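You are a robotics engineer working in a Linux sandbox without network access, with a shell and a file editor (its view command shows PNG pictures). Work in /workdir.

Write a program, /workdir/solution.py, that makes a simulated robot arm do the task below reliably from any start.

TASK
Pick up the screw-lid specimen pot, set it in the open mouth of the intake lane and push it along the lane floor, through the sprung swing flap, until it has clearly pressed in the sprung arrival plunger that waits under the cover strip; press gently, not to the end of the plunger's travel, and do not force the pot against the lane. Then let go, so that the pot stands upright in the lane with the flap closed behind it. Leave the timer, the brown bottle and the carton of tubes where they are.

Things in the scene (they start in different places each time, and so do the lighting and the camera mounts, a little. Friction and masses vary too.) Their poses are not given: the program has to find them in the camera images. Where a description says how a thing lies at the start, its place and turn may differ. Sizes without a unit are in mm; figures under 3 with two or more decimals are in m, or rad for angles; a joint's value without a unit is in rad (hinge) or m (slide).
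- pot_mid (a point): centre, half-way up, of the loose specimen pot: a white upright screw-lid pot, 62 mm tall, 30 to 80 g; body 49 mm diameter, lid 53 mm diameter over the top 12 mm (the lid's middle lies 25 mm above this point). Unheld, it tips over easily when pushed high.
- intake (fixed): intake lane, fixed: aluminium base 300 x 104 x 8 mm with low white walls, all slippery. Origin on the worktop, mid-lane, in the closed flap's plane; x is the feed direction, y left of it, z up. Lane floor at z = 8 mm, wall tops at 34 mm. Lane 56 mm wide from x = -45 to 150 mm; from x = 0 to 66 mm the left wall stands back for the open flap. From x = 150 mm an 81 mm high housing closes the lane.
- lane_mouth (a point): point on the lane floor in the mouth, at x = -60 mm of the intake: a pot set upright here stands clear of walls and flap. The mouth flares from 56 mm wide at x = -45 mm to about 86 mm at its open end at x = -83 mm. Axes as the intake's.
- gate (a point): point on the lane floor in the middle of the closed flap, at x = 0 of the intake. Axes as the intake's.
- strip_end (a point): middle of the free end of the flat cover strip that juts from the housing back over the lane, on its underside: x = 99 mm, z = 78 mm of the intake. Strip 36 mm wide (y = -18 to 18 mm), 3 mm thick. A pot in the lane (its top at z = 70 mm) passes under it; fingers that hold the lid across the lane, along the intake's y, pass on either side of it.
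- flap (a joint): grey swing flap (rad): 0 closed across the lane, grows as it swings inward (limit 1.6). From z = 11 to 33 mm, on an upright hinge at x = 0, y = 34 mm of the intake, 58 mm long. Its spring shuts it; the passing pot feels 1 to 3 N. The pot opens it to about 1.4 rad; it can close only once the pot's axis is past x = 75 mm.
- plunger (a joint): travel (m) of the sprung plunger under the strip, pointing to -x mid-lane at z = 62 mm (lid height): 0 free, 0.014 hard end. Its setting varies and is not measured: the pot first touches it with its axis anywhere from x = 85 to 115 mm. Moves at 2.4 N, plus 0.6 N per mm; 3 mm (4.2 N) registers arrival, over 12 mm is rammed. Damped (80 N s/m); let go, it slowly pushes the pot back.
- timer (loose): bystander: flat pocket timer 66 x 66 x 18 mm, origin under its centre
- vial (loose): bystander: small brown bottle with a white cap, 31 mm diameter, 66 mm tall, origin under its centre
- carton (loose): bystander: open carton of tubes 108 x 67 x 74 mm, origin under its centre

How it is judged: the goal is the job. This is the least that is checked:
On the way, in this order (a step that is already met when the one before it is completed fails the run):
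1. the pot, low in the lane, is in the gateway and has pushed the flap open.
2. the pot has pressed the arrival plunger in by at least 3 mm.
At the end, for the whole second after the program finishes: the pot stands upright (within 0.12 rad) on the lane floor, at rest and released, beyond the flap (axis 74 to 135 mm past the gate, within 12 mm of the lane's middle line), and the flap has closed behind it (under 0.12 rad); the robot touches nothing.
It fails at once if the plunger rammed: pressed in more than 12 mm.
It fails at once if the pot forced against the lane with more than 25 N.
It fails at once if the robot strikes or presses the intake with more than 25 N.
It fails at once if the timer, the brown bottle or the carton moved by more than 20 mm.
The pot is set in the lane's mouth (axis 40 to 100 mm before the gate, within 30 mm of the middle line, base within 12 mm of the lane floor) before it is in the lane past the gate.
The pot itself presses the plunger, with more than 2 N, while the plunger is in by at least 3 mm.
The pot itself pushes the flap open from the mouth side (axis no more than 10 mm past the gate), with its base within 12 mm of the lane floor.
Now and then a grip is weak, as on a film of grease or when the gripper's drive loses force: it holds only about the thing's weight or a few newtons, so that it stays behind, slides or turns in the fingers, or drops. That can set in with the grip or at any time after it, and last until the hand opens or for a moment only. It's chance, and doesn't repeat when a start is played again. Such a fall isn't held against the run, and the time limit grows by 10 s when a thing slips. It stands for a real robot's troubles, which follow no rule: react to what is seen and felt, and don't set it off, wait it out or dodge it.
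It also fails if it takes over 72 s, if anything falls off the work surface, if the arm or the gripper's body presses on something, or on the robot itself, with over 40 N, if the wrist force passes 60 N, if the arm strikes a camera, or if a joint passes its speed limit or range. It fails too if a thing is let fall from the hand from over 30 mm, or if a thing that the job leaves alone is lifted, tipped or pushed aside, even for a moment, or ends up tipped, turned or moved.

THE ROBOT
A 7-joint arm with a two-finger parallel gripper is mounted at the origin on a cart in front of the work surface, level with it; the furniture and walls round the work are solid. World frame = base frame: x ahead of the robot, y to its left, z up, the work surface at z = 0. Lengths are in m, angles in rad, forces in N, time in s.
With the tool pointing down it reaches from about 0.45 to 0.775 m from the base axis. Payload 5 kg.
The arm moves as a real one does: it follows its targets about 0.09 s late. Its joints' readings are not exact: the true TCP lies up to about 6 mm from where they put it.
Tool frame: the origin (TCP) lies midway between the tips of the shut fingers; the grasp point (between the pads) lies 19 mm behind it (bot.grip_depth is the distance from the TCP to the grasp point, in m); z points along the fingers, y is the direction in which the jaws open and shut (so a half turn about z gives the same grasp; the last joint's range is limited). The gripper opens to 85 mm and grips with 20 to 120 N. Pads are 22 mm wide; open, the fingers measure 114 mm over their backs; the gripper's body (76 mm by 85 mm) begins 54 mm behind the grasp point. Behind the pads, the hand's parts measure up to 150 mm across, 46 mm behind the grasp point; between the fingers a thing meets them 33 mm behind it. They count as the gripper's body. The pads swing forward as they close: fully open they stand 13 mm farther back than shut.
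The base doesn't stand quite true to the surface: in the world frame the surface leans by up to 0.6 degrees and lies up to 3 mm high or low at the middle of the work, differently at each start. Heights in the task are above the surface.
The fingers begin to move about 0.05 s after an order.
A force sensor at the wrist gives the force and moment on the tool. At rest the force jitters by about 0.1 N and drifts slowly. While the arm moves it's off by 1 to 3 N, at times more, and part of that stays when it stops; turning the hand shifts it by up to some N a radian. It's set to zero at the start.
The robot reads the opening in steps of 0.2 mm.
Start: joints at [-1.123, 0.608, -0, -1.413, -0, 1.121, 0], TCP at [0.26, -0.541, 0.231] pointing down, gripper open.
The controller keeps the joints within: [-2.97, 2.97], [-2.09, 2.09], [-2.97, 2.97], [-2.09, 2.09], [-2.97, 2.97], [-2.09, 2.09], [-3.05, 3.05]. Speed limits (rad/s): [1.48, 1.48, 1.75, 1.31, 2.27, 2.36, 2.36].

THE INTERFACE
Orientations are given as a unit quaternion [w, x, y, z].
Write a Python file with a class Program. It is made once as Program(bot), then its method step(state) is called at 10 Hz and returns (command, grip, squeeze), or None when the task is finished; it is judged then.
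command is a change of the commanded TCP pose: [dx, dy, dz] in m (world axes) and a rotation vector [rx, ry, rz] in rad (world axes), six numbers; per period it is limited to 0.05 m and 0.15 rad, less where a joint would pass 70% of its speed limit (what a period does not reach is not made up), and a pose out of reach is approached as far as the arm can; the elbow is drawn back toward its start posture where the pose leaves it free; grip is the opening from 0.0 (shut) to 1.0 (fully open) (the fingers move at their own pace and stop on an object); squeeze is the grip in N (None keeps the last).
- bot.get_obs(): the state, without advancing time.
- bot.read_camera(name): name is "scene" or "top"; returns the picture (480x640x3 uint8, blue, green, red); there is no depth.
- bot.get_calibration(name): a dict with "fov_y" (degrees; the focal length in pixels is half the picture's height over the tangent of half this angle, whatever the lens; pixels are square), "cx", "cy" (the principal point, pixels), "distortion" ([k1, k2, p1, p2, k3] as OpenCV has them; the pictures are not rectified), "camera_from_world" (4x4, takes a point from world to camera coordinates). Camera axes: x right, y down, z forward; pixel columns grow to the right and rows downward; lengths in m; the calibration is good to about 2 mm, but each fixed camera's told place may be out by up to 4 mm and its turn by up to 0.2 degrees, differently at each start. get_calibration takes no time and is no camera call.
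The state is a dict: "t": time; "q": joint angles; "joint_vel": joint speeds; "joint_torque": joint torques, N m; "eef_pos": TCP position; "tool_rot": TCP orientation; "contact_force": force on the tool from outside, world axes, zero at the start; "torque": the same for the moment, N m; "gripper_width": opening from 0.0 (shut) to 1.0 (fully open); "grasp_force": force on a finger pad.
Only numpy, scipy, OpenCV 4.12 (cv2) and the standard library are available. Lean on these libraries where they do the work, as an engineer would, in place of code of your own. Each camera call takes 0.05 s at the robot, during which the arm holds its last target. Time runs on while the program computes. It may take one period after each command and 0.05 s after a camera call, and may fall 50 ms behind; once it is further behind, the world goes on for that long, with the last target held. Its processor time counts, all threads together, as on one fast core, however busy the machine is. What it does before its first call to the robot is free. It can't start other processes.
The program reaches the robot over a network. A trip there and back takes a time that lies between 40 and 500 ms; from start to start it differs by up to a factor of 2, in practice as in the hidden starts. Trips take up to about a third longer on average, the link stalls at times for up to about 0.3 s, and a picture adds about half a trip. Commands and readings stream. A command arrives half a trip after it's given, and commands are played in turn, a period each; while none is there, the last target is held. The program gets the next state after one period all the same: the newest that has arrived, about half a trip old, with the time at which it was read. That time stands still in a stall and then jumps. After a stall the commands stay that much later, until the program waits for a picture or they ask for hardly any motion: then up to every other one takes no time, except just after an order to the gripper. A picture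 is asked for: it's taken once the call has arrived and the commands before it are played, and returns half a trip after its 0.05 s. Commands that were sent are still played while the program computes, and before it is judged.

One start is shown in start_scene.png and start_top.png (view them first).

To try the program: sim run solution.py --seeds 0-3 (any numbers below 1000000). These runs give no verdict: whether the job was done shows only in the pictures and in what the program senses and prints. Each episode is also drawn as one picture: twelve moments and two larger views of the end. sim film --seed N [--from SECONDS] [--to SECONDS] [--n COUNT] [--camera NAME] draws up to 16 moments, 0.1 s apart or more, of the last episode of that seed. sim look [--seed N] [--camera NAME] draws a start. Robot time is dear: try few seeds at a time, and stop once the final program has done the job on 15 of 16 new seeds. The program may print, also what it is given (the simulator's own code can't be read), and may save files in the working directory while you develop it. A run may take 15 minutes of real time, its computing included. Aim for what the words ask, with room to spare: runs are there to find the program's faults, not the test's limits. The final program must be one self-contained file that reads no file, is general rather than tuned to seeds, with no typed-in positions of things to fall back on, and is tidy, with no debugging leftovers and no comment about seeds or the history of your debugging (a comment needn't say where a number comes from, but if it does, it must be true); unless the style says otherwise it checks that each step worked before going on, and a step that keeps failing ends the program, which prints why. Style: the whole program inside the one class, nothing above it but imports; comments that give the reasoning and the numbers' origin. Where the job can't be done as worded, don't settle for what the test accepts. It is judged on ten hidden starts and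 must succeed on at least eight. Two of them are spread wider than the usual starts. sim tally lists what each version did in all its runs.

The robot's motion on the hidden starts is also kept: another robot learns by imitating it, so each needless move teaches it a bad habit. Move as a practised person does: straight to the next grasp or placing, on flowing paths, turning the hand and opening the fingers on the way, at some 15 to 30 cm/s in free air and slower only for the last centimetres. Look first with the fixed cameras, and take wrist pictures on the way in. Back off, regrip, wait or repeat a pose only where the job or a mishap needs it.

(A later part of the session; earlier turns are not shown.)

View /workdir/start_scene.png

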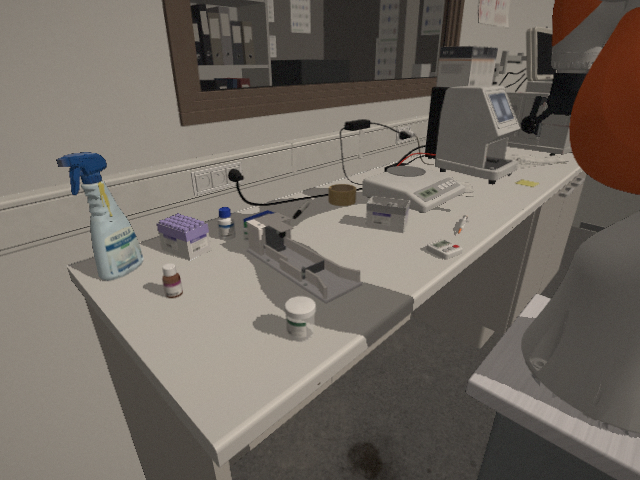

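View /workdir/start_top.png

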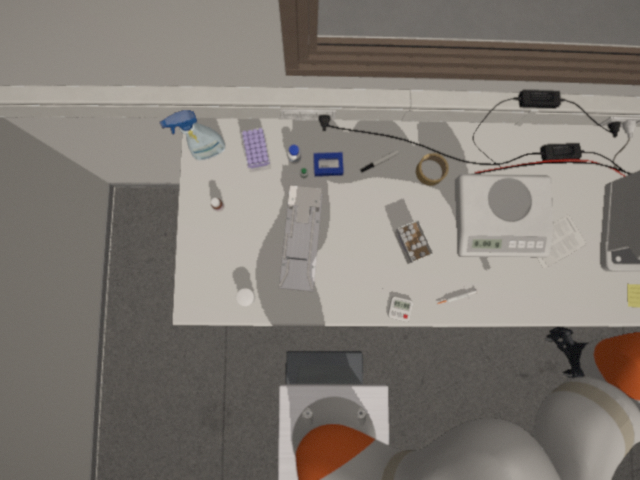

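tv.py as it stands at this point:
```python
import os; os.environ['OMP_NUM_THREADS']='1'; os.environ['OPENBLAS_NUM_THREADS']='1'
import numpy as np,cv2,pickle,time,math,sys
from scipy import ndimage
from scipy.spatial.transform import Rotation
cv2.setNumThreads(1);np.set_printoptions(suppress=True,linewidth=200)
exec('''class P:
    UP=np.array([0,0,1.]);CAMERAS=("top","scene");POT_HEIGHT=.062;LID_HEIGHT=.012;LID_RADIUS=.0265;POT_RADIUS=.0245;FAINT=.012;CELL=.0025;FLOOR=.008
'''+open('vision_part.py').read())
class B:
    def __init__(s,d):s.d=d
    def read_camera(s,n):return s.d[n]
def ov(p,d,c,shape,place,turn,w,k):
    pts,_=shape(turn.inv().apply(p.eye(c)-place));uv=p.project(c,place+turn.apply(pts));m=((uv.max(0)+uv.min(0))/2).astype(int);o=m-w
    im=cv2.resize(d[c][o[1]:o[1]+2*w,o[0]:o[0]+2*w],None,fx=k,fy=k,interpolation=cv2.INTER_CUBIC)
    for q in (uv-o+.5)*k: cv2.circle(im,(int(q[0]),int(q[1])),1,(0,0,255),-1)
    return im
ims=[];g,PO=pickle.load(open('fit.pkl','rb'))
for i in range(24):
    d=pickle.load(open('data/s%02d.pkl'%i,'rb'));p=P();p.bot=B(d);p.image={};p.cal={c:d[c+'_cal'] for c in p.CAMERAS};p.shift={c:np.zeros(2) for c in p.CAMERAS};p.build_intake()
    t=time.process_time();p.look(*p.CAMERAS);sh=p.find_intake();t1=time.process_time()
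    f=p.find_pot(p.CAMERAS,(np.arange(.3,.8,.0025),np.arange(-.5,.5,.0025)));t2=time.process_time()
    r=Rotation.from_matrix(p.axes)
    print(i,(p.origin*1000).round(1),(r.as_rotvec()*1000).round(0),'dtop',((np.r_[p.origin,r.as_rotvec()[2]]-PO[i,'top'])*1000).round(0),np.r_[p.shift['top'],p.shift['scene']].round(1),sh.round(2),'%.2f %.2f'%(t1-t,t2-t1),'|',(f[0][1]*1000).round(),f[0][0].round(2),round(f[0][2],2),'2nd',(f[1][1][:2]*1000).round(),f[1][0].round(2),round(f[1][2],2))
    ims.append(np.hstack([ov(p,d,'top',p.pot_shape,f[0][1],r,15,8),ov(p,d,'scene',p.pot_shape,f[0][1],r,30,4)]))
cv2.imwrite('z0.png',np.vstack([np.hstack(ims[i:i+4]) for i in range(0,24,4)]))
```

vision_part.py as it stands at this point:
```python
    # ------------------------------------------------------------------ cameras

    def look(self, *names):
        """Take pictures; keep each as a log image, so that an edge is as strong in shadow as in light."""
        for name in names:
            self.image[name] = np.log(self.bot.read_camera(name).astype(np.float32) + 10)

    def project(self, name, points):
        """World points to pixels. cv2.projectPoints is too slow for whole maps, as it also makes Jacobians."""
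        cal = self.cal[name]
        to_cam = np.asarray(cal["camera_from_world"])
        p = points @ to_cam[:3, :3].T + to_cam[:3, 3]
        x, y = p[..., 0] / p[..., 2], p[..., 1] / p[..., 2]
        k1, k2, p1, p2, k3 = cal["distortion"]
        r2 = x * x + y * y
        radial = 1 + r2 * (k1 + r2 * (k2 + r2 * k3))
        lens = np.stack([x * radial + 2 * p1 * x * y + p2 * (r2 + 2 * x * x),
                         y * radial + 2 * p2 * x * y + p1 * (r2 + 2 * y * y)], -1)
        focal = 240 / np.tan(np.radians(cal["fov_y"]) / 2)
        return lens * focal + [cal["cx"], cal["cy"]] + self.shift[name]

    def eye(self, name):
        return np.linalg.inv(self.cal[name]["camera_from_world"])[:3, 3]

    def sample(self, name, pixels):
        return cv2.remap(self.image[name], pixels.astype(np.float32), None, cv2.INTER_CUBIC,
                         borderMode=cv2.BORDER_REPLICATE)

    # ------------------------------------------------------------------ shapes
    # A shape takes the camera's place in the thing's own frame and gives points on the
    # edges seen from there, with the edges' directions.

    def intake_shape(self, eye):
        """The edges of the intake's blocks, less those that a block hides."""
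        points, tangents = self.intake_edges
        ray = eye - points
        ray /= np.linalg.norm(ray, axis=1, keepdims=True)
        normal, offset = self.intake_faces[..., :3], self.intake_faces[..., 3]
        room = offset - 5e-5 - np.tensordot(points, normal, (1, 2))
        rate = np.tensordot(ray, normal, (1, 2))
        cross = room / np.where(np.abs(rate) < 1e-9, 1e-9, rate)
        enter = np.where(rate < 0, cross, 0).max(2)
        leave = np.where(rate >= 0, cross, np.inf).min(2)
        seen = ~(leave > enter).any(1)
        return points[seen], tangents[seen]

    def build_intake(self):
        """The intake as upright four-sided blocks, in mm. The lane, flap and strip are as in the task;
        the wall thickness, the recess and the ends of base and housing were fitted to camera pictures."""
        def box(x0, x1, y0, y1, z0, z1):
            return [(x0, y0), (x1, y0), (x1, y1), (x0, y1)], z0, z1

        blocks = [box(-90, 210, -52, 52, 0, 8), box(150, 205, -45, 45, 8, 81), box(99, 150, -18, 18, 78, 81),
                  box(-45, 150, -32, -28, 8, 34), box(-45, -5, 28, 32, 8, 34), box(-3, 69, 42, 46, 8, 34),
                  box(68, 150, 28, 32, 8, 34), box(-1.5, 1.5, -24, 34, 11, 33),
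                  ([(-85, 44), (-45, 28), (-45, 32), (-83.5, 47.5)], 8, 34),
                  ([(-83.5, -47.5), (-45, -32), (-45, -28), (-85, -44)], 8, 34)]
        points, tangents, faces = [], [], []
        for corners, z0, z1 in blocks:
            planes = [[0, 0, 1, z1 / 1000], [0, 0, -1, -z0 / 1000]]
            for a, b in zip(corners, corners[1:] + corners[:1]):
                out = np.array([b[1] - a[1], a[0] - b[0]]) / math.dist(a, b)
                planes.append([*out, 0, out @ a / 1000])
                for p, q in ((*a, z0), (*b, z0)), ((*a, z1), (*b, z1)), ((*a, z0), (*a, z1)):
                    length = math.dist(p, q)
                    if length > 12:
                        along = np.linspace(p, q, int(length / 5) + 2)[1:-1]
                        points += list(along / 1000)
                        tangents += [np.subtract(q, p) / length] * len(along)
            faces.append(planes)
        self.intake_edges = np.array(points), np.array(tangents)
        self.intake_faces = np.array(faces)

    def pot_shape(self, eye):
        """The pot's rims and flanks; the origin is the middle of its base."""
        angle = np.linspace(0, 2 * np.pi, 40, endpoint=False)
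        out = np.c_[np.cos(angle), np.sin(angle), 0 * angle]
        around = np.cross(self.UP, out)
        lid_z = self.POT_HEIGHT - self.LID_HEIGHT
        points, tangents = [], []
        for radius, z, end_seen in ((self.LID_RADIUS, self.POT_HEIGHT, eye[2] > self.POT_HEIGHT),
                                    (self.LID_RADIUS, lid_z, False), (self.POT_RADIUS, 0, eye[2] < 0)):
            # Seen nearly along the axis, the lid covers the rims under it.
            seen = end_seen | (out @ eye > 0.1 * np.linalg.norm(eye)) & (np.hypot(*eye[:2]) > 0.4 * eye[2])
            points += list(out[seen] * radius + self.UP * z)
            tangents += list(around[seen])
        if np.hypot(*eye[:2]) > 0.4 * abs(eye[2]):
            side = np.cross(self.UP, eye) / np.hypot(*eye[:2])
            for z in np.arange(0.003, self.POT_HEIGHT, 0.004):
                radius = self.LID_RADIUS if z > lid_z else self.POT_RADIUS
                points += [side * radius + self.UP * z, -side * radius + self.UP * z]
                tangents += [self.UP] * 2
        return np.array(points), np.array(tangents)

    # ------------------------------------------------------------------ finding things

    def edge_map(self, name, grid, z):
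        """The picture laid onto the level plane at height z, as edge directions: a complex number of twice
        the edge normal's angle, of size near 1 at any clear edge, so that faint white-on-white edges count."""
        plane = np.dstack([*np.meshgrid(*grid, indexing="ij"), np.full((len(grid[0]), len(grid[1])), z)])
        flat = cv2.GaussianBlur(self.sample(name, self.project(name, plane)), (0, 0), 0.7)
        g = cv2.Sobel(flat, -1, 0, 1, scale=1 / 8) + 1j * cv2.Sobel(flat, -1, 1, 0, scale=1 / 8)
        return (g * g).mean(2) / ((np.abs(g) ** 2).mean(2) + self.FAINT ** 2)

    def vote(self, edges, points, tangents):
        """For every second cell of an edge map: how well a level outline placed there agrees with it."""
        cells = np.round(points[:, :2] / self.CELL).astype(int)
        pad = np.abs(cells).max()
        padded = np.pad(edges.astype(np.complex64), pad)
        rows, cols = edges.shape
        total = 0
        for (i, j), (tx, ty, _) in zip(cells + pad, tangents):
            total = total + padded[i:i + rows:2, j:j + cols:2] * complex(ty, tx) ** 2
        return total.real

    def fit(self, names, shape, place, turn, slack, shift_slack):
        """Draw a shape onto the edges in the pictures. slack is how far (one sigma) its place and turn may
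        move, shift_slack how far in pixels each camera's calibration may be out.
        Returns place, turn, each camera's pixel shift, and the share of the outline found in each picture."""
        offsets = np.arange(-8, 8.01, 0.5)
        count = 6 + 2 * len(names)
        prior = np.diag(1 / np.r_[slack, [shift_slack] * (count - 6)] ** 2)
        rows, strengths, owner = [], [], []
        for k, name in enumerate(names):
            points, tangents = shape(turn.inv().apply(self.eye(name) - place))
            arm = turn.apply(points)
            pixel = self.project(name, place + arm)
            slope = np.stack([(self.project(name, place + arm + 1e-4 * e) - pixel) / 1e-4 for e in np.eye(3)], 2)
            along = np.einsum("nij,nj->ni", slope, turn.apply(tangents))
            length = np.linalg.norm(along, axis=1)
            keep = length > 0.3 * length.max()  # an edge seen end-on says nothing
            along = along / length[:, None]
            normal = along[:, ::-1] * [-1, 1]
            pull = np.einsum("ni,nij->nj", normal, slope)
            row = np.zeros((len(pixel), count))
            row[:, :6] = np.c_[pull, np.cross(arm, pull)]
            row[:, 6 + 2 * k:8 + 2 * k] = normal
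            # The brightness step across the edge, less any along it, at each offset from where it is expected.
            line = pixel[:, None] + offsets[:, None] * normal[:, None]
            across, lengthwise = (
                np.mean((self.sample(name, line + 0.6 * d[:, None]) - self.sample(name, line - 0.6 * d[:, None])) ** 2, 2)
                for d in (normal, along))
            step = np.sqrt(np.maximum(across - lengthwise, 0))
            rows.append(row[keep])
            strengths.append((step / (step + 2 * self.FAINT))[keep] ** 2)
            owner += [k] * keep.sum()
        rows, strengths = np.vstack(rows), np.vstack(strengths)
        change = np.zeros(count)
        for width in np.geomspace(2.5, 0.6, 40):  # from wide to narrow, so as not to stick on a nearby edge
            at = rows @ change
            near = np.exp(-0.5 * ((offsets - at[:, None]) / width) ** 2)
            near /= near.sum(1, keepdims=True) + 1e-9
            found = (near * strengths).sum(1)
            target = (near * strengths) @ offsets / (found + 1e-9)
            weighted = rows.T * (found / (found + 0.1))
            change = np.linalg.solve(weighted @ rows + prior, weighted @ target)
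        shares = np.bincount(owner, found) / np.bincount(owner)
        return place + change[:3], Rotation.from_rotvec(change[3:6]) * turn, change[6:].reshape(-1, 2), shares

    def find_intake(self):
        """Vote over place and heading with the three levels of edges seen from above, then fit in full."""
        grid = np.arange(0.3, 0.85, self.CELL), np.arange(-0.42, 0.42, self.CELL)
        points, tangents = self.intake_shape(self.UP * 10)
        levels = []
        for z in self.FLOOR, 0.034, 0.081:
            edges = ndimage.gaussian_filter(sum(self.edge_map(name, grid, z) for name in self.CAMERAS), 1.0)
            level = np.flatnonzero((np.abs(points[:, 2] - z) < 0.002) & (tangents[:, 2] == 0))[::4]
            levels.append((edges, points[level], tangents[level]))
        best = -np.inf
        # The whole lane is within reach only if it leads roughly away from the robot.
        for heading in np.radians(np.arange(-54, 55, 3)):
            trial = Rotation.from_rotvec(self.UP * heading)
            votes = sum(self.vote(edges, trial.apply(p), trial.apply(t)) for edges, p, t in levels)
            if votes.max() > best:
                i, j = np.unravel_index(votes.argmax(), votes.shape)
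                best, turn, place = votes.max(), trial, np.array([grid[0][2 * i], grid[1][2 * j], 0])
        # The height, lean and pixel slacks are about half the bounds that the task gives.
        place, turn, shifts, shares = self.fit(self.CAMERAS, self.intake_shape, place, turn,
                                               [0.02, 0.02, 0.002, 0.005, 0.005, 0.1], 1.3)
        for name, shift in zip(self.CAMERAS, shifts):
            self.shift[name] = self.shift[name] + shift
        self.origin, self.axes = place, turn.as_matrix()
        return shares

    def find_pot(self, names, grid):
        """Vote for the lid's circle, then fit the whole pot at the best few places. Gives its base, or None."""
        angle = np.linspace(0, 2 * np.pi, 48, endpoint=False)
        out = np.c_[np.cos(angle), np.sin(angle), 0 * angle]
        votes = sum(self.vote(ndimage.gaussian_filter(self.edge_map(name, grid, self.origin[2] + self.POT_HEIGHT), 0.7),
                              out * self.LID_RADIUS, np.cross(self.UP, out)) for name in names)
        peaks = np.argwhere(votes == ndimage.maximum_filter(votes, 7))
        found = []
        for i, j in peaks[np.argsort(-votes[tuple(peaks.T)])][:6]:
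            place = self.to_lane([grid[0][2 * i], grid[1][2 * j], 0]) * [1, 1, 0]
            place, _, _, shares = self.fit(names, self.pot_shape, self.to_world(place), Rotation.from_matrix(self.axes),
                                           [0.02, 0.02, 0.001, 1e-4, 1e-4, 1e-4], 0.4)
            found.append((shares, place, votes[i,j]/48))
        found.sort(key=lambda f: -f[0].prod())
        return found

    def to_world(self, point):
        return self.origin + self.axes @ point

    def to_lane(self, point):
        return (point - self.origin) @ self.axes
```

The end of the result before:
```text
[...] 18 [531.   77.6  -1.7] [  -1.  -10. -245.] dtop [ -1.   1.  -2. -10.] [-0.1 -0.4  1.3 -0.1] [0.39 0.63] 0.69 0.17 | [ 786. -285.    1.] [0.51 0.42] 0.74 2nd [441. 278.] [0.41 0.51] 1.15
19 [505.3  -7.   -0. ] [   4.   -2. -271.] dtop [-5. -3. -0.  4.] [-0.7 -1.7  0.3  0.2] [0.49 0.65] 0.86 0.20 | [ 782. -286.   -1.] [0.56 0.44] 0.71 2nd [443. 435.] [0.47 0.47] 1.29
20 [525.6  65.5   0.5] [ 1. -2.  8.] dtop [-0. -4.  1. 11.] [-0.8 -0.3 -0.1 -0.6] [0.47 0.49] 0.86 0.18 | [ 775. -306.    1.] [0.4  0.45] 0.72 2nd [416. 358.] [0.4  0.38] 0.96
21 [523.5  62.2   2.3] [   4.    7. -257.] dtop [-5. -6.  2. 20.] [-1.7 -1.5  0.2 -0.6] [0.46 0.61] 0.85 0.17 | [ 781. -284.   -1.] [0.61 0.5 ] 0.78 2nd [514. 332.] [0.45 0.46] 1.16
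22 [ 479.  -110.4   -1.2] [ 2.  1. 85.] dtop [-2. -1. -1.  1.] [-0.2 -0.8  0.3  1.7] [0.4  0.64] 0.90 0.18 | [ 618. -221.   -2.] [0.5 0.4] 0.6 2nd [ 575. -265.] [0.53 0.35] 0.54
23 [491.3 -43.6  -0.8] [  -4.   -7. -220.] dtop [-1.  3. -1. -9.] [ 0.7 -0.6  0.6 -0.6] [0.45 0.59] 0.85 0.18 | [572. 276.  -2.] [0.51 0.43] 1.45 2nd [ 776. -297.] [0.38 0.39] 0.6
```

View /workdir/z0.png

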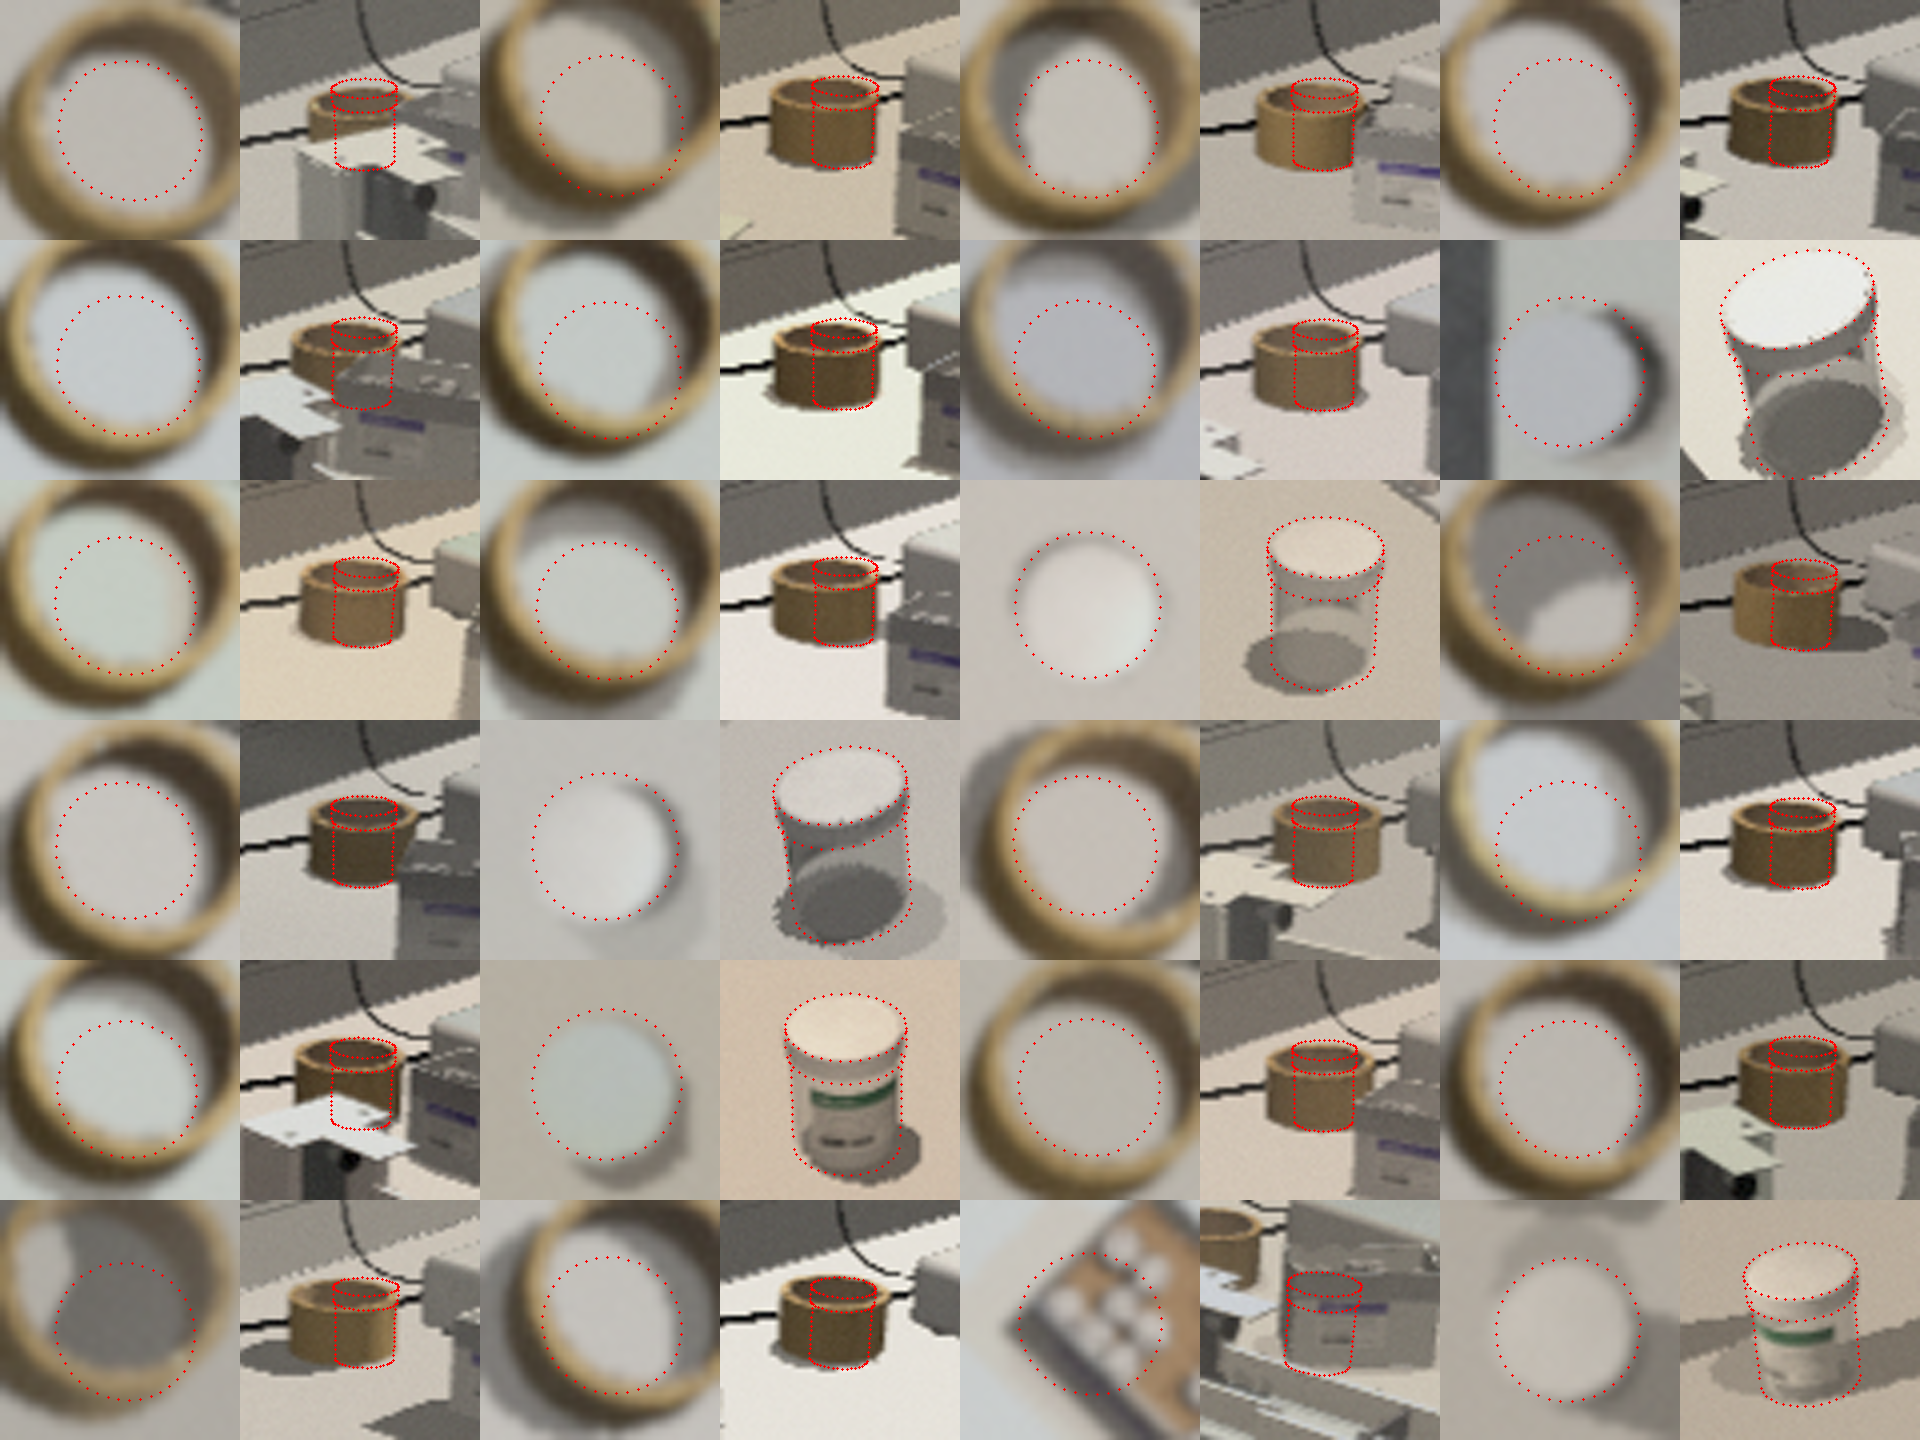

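```bash
cd /workdir; python3 - <<'E'
s=open('vision_part.py').read()
a=s.index('    def find_pot');b=s.index('    def to_world')
s=s[:a]+'''    def find_pot(self, names, grid, level=0.0):
        """Look for the lid, a plain disc with a rim, of a pot standing at this level of the intake's frame;
        then fit the whole pot there. Gives the middle of its base and the lid's vote, at most 1."""
        angle = np.linspace(0, 2 * np.pi, 48, endpoint=False)
        out = np.c_[np.cos(angle), np.sin(angle), 0 * angle]
        votes = 0
        for name in names:
            edges = self.edge_map(name, grid, self.origin[2] + level + self.POT_HEIGHT)
            rim = self.vote(ndimage.gaussian_filter(edges, 0.7), out * self.LID_RADIUS, np.cross(self.UP, out))
            texture = ndimage.uniform_filter(np.abs(edges), int(0.9 * self.LID_RADIUS / self.CELL))[::2, ::2]
            votes = votes + (rim / len(out) - 0.5 * texture) / len(names)
        x, y = np.meshgrid(grid[0][::2], grid[1][::2], indexing="ij")
        votes[np.hypot(x, y) > 0.8] = -1  # out of reach
        best = np.unravel_index(votes.argmax(), votes.shape)
        self.second=np.where(np.hypot(x-x[best],y-y[best])>.025,votes,-1).max()
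        place = self.to_world(self.to_lane([x[best], y[best], 0]) * [1, 1, 0] + self.UP * level)
        place = self.fit(names, self.pot_shape, place, Rotation.from_matrix(self.axes),
                         [0.02, 0.02, 0.001, 1e-4, 1e-4, 1e-4], 0.4)[0]
        return place, votes[best]

'''+s[b:]
open('vision_part.py','w').write(s)
s=open('tv.py').read()
a=s.index("    print(i,");b=s.index("    ims.append")
s=s[:a]+"""    s2=p.second;g=(np.arange(.3,.8,.0025),np.arange(-.5,.5,.0025));fs=p.find_pot(('scene',),g);ss=p.second;ft=p.find_pot(('top',),g)
    print(i,(f[0]*1000).round(),round(f[1],2),round(s2,2),'scene',((fs[0]-f[0])*1000).round(1),round(fs[1],2),round(ss,2),'top',((ft[0]-f[0])*1000).round(1),round(ft[1],2),round(p.second,2))
"""+s[b:].replace('f[0][1]','f[0]')
open('tv.py','w').write(s)
E
python3 tv.py
```

View /workdir/z0.png

```text
0 [559. 373.  -1.] 0.49 0.28 scene [ 4.9 -2.4 -1.7] 0.72 0.56 top [-5.4  4.8 -1.3] 0.51 0.32
1 [465. 243.   0.] 0.59 0.23 scene [ 2.5 -1.5 -0.7] 0.61 0.46 top [-3.7 -0.8 -0. ] 0.59 0.38
2 [480. 372.  -1.] 0.5 0.26 scene [ 2.8 -1.9 -1.3] 0.61 0.33 top [ -8.2 -39.2  -0.8] 0.51 0.48
3 [424. 362.  -2.] 0.47 0.26 scene [-0.4  0.9  0.5] 0.62 0.52 top [-2.1 -4.5  1. ] 0.43 0.35
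4 [486. 401.   1.] 0.43 0.32 scene [ 0.4 -0.3 -0.2] 0.56 0.52 top [-135.3   37.3    0.4] 0.31 0.29
5 [431. 273.  -0.] 0.52 0.27 scene [ 1.4 -1.3 -0.6] 0.58 0.55 top [-1.4  1.  -0.3] 0.48 0.37
6 [541. 220.   2.] 0.41 0.19 scene [-0.1  0.   0. ] 0.59 0.39 top [-189.6  217.     1. ] 0.32 0.3
7 [446. 437.  -1.] 0.55 0.18 scene [-56.5  22.4  -1. ] 0.65 0.57 top [-5.7  3.1 -0.4] 0.53 0.32
8 [494. 265.  -0.] 0.45 0.18 scene [ 2.1 -1.5 -0.8] 0.48 0.31 top [-3.9  0.  -0.6] 0.42 0.36
9 [550. 355.  -1.] 0.44 0.24 scene [-1.7  1.3  0.6] 0.58 0.4 top [ 0.5 -4.2  0.8] 0.37 0.33
10 [435. 216.   2.] 0.57 0.24 scene [ 1.2 -1.4 -0.4] 0.67 0.48 top [-1.1  0.5  0.1] 0.53 0.38
11 [367. 416.  -2.] 0.59 0.24 scene [-0.  -0.4 -0.1] 0.59 0.3 top [0.8 2.3 0.3] 0.6 0.49
12 [493. 367.  -1.] 0.54 0.26 scene [-0.1  0.2  0.1] 0.65 0.52 top [-1.2 -0.9  0.5] 0.43 0.32
13 [484. 357.  -1.] 0.58 0.28 scene [ 1.2 -0.6 -0.4] 0.64 0.56 top [-2.1  1.1  0.1] 0.51 0.36
14 [378. 228.  -1.] 0.6 0.28 scene [0.  0.5 0.2] 0.63 0.45 top [-0.7 -1.7  0.7] 0.58 0.39
15 [550. 234.  -1.] 0.51 0.21 scene [ 1.6 -1.4 -0.5] 0.63 0.37 top [ 1.1  2.8 -0.2] 0.42 0.31
16 [461. 322.  -0.] 0.51 0.3 scene [0.1 0.5 0.1] 0.6 0.59 top [-1.3 -3.7  0.6] 0.44 0.41
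17 [421. 220.   0.] 0.59 0.21 scene [ 2.6 -1.9 -0.8] 0.62 0.31 top [-2.6  0.7 -0.2] 0.58 0.35
18 [441. 278.  -3.] 0.51 0.21 scene [ 1.6 -1.8 -0.8] 0.56 0.4 top [-4.6  2.  -0.2] 0.46 0.33
19 [443. 435.   1.] 0.59 0.18 scene [ 0.3 -0.2 -0.2] 0.61 0.34 top [-1.2  0.5  0.6] 0.58 0.38
20 [416. 358.  -1.] 0.41 0.21 scene [-1.   1.3  0.7] 0.52 0.31 top [-0.7 -3.7  1.5] 0.62 0.42
21 [514. 332.   3.] 0.57 0.3 scene [-53.9  43.3   1. ] 0.61 0.59 top [-2.9 -3.4  0.3] 0.6 0.38
22 [446. 433.  -1.] 0.52 0.25 scene [ 0.4 -0.2 -0.2] 0.59 0.31 top [2.5 1.  0.5] 0.46 0.36
23 [572. 276.  -2.] 0.65 0.3 scene [ 0.7 -0.8 -0.3] 0.64 0.5 top [-0.   1.7  0. ] 0.65 0.63
```

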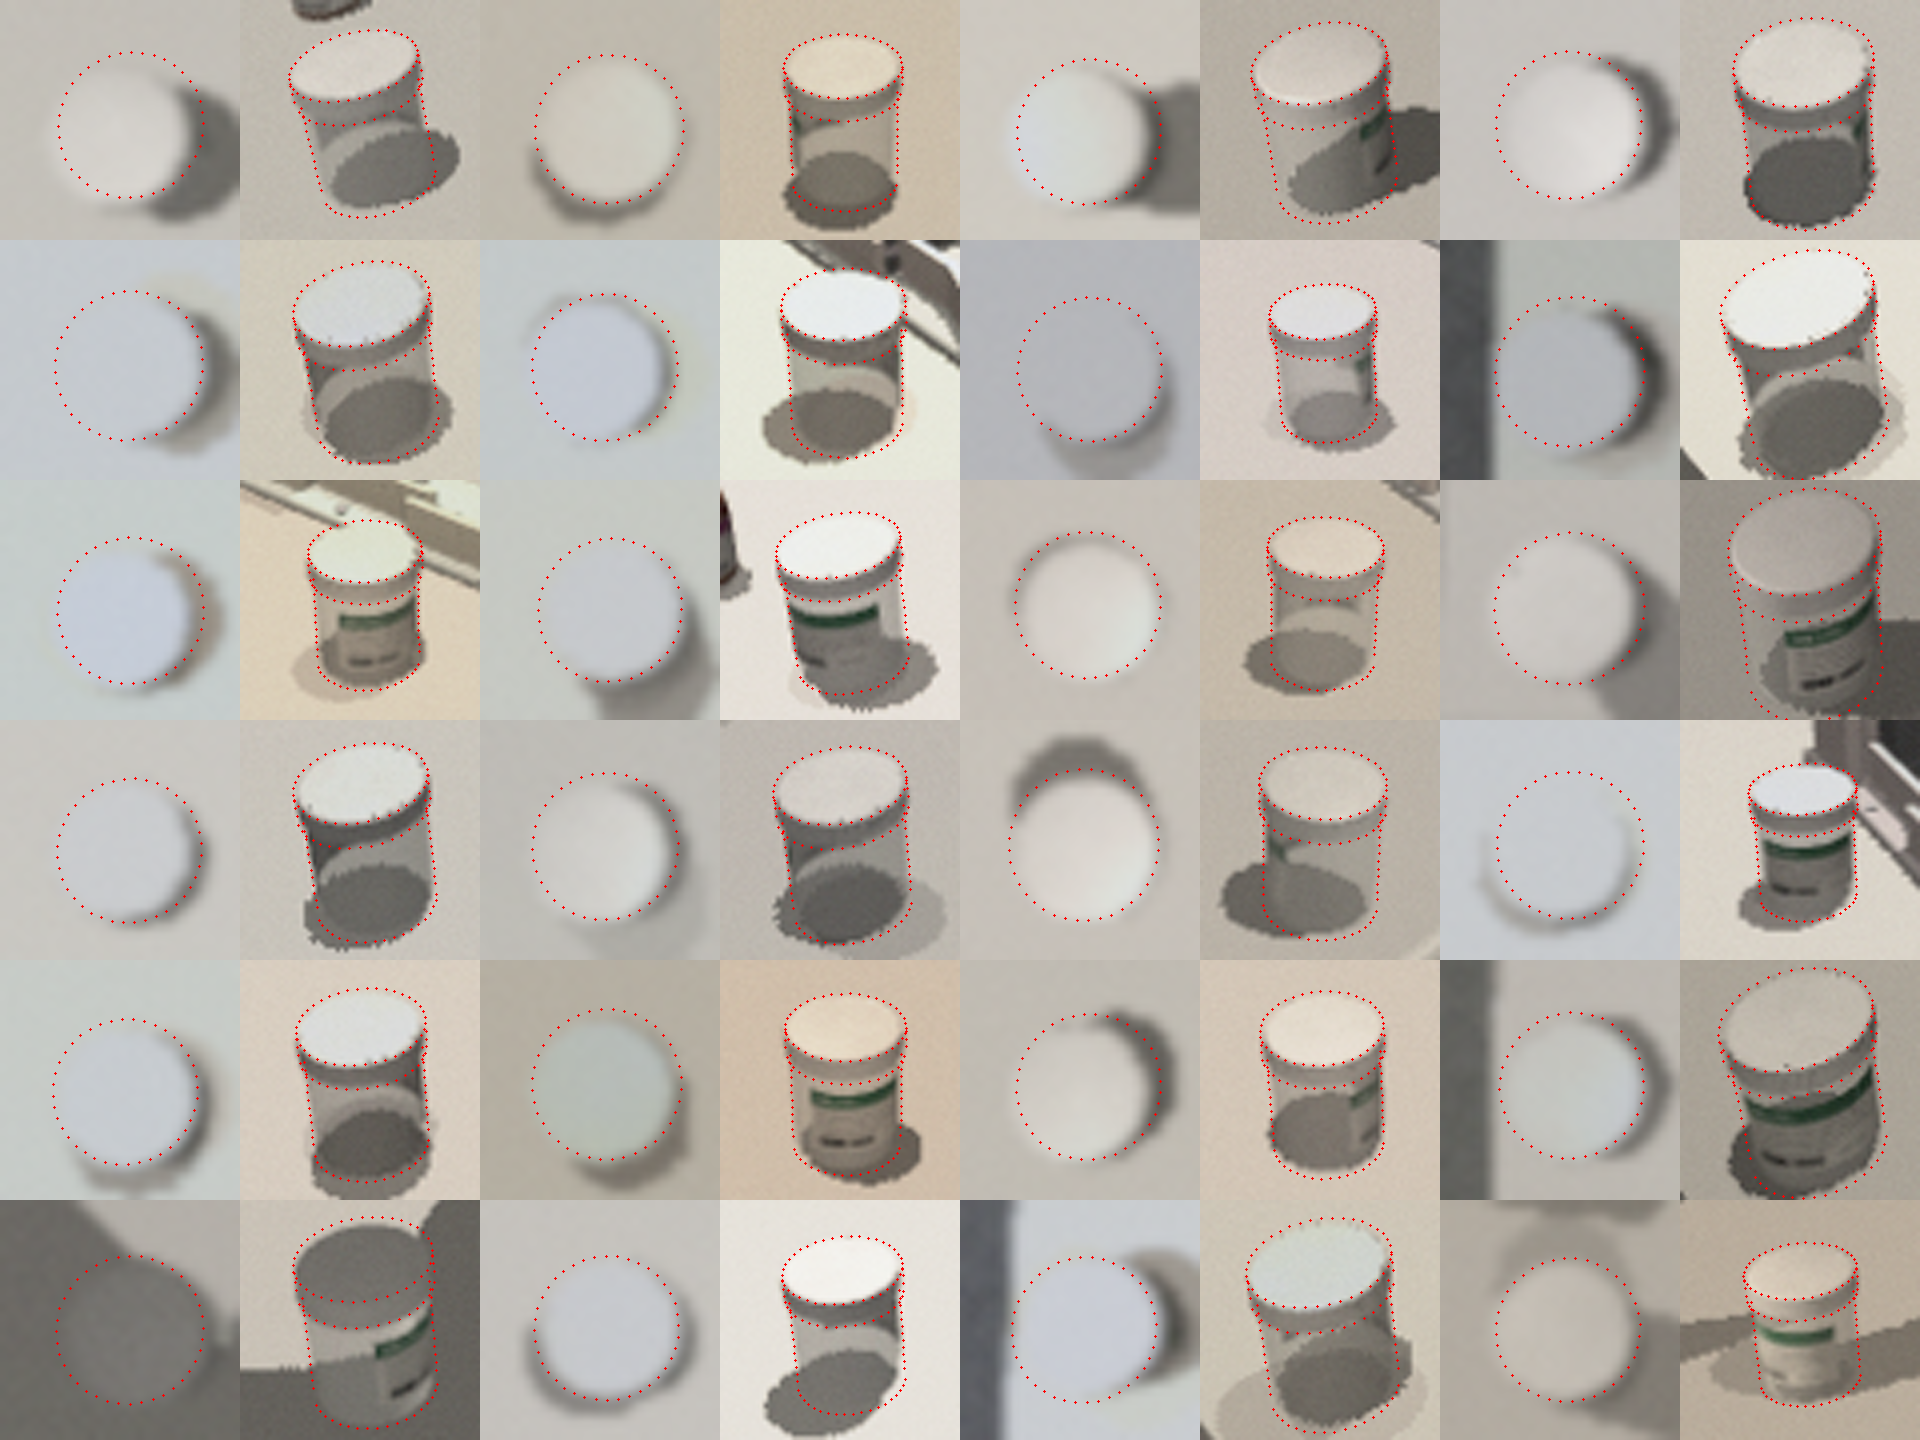

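```bash
cd /workdir; sed -i 's/\[0.02, 0.02, 0.001, 1e-4, 1e-4, 1e-4\], 0.4/[0.02, 0.02, 0.003, 1e-4, 1e-4, 1e-4], 0.7/; /self.second=/d' vision_part.py
cat > exp_head.py <<'E'
import math,pickle,glob
import cv2, numpy as np
from scipy import ndimage, interpolate
from scipy.spatial.transform import Rotation
class Program:
    UP=np.array([0,0,1.]);CAMERAS=("top","scene");POT_HEIGHT=.062;LID_HEIGHT=.012;LID_RADIUS=.0265;POT_RADIUS=.0245;FAINT=.012;CELL=.0025;FLOOR=.008
    def __init__(s,bot):
        s.bot=bot;s.build_intake();s.image={};s.cal={c:bot.get_calibration(c) for c in s.CAMERAS};s.shift={c:np.zeros(2) for c in s.CAMERAS}
        s.job=s.run();s.log=[];s.grip=1.;s.tag='';s.pics={};s.target=None
    def step(s,st):
        s.st=st
        if s.target is None: s.target=st['eef_pos'].copy();s.rot=Rotation.from_quat(st['tool_rot'],scalar_first=True)
        c=next(s.job,None)
        s.log.append((s.tag,st,s.target.copy()))
        if c is None:
            pickle.dump(dict(log=s.log,pics=s.pics,o=s.origin,ax=s.axes,shift=s.shift,cal=s.cal,pot=s.pot),open('/workdir/data/e%.6f.pkl'%s.cal['top']['camera_from_world'][0,3],'wb'));print('%.6f'%s.cal['top']['camera_from_world'][0,3])
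        return c
    def cmd(s,p,r=None):
        r=s.rot if r is None else r
        c=np.r_[p-s.target,(r*s.rot.inv()).as_rotvec()];s.target=np.array(p);s.rot=r
        return c,s.grip,50
    def wait(s,n):
        for _ in range(n): yield s.cmd(s.target)
    def glide(s,pts,vmax=.28,rot=None):
        c=np.array([s.target,*pts]);k=min(2,len(c)-1)
        kn=np.r_[[0]*k,np.linspace(0,1,len(c)-k+1),[1]*k]
        P=interpolate.BSpline(kn,c,k)(np.linspace(0,1,300));L=np.r_[0,np.cumsum(np.linalg.norm(np.diff(P,axis=0),axis=1))]
        d=v=0;r0=s.rot;dr=((rot or r0)*r0.inv()).as_rotvec()
        while d<L[-1]:
            v=min(vmax,v+.06,np.sqrt(.02**2+.5*(L[-1]-d)));d=min(L[-1],d+v*.1)
            yield s.cmd(np.array([np.interp(d,L,P[:,i]) for i in range(3)]),Rotation.from_rotvec(dr*min(1,d/L[-1]/.8))*r0)
    def F(s): return s.st['contact_force']@s.axes
    def snap(s,n): s.pics[n]=(s.bot.read_camera('scene'),s.bot.get_obs())
    def probe(s,d,th,n):
        f0=s.F()
        for _ in range(n):
            if -(s.F()-f0)@d/np.linalg.norm(d)>th: break
            yield s.cmd(s.target+s.axes@d)
        yield from s.wait(6)
    def run(s):
        s.look(*s.CAMERAS);s.find_intake();pot,v=s.find_pot(s.CAMERAS,(np.arange(.3,.8,.0025),np.arange(-.5,.55,.0025)));s.pot=pot
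        U=s.UP;h=.056-.0187+.002;rot=Rotation.from_matrix(s.axes);rot=Rotation.from_rotvec(U*rot.as_rotvec()[2])*Rotation.from_rotvec([np.pi,0,0])
        s.tag='appr';yield from s.glide([[.5,-.3,.21],[.52,0,.18],pot+U*.15,pot+U*h],rot=rot)
        yield from s.wait(4);s.snap('open');s.tag='close';s.grip=0.
        yield from s.wait(12);s.snap('closed')
        m=s.to_world([-.064,0,.008+h]);s.tag='carry'
        a=s.target+U*.055;b=m+U*.047;d=(b-a)/np.linalg.norm(b-a)
        yield from s.glide([a,a+d*.04,b-d*.04,b,m+U*.01],.22)
        yield from s.wait(5);s.snap('hover');s.tag='down'
        yield from s.probe(-U*.0007,3,30);s.snap('down')
        s.tag='up';yield s.cmd(s.st['eef_pos']*[0,0,1]+s.target*[1,1,0]+U*.0015);yield from s.wait(4)
        s.tag='in';f0=s.F()
        while s.to_lane(s.target)[0]<-.038:
            fy=(s.F()-f0)[1];yield s.cmd(s.target+s.axes@[.0012,np.sign(fy)*.0007*(abs(fy)>2),0])
        yield from s.wait(4);s.snap('in');c=s.target.copy();w=[]
        for sg in(1,-1):
            s.tag='side%d'%sg;yield from s.probe(np.array([0,sg*.0005,0]),4,26);w.append(s.target.copy());yield s.cmd(c);yield from s.wait(4)
        yield s.cmd((w[0]+w[1])/2);yield from s.wait(3)
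        s.tag='push'
        while s.to_lane(s.target)[0]<.074 and np.linalg.norm(s.F()-f0)<12: yield s.cmd(s.target+s.axes@[.004,0,0])
        yield from s.wait(3);s.tag='press'
        yield from s.probe(np.array([.001,0,0]),4.5,55);s.snap('press');s.tag='back'
        for _ in range(5): yield s.cmd(s.target+s.axes@[-.0016,0,0])
        yield from s.wait(5);s.tag='rel';s.grip=.9;yield from s.wait(6)
        yield from s.glide([s.target+U*.08]);yield from s.wait(4);s.snap('end')
E
cat exp_head.py vision_part.py > exp.py; sim run exp.py --seeds 0-2
cat > pl.py <<'E'
import pickle,sys,numpy as np
d=pickle.load(open(sys.argv[1],'rb'));o,ax=d['o'],d['ax']
for tag,s,t in d['log']:
    if len(sys.argv)>2 and tag in sys.argv[2].split(','): continue
    print('%-6s %5.2f'%(tag,s['t']),'cmd %6.1f %6.1f %5.1f'%tuple((t-o)@ax*1000),'| %6.1f %6.1f %5.1f'%tuple((s['eef_pos']-o)@ax*1000),'F %5.1f %5.1f %5.1f'%tuple(s['contact_force']@ax),'M %5.2f %5.2f'%tuple((s['torque']@ax)[:2]),'w %.1f g %.0f'%(s['gripper_width']*85,s['grasp_force']))
E
```

```text
seed 0: stopped at 13.30 s: the force at the wrist passed 60 N (13.3 s, 0.27 s of it while the program computed)
  peaks (forces smoothed over 0.04 s; joint_speed as a share of its limit): {'wrist_N': 60.93, 'joint_speed': 0.48}
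seed 1: stopped at 11.05 s: the force at the wrist passed 60 N (11.05 s, 0.29 s of it while the program computed)
  peaks (forces smoothed over 0.04 s; joint_speed as a share of its limit): {'wrist_N': 60.22, 'joint_speed': 0.4}
seed 2: ran (33.6 s, 0.31 s of it while the program computed)
  peaks (forces smoothed over 0.04 s; joint_speed as a share of its limit): {'wrist_N': 30.71, 'joint_speed': 0.36}
  printed:
    0.085085
seed 0 drawn, picture: /workdir/pics/film_27_0.png
seed 1 drawn, picture: /workdir/pics/film_27_1.png
seed 2 drawn, picture: /workdir/pics/film_27_2.png
3 run
```

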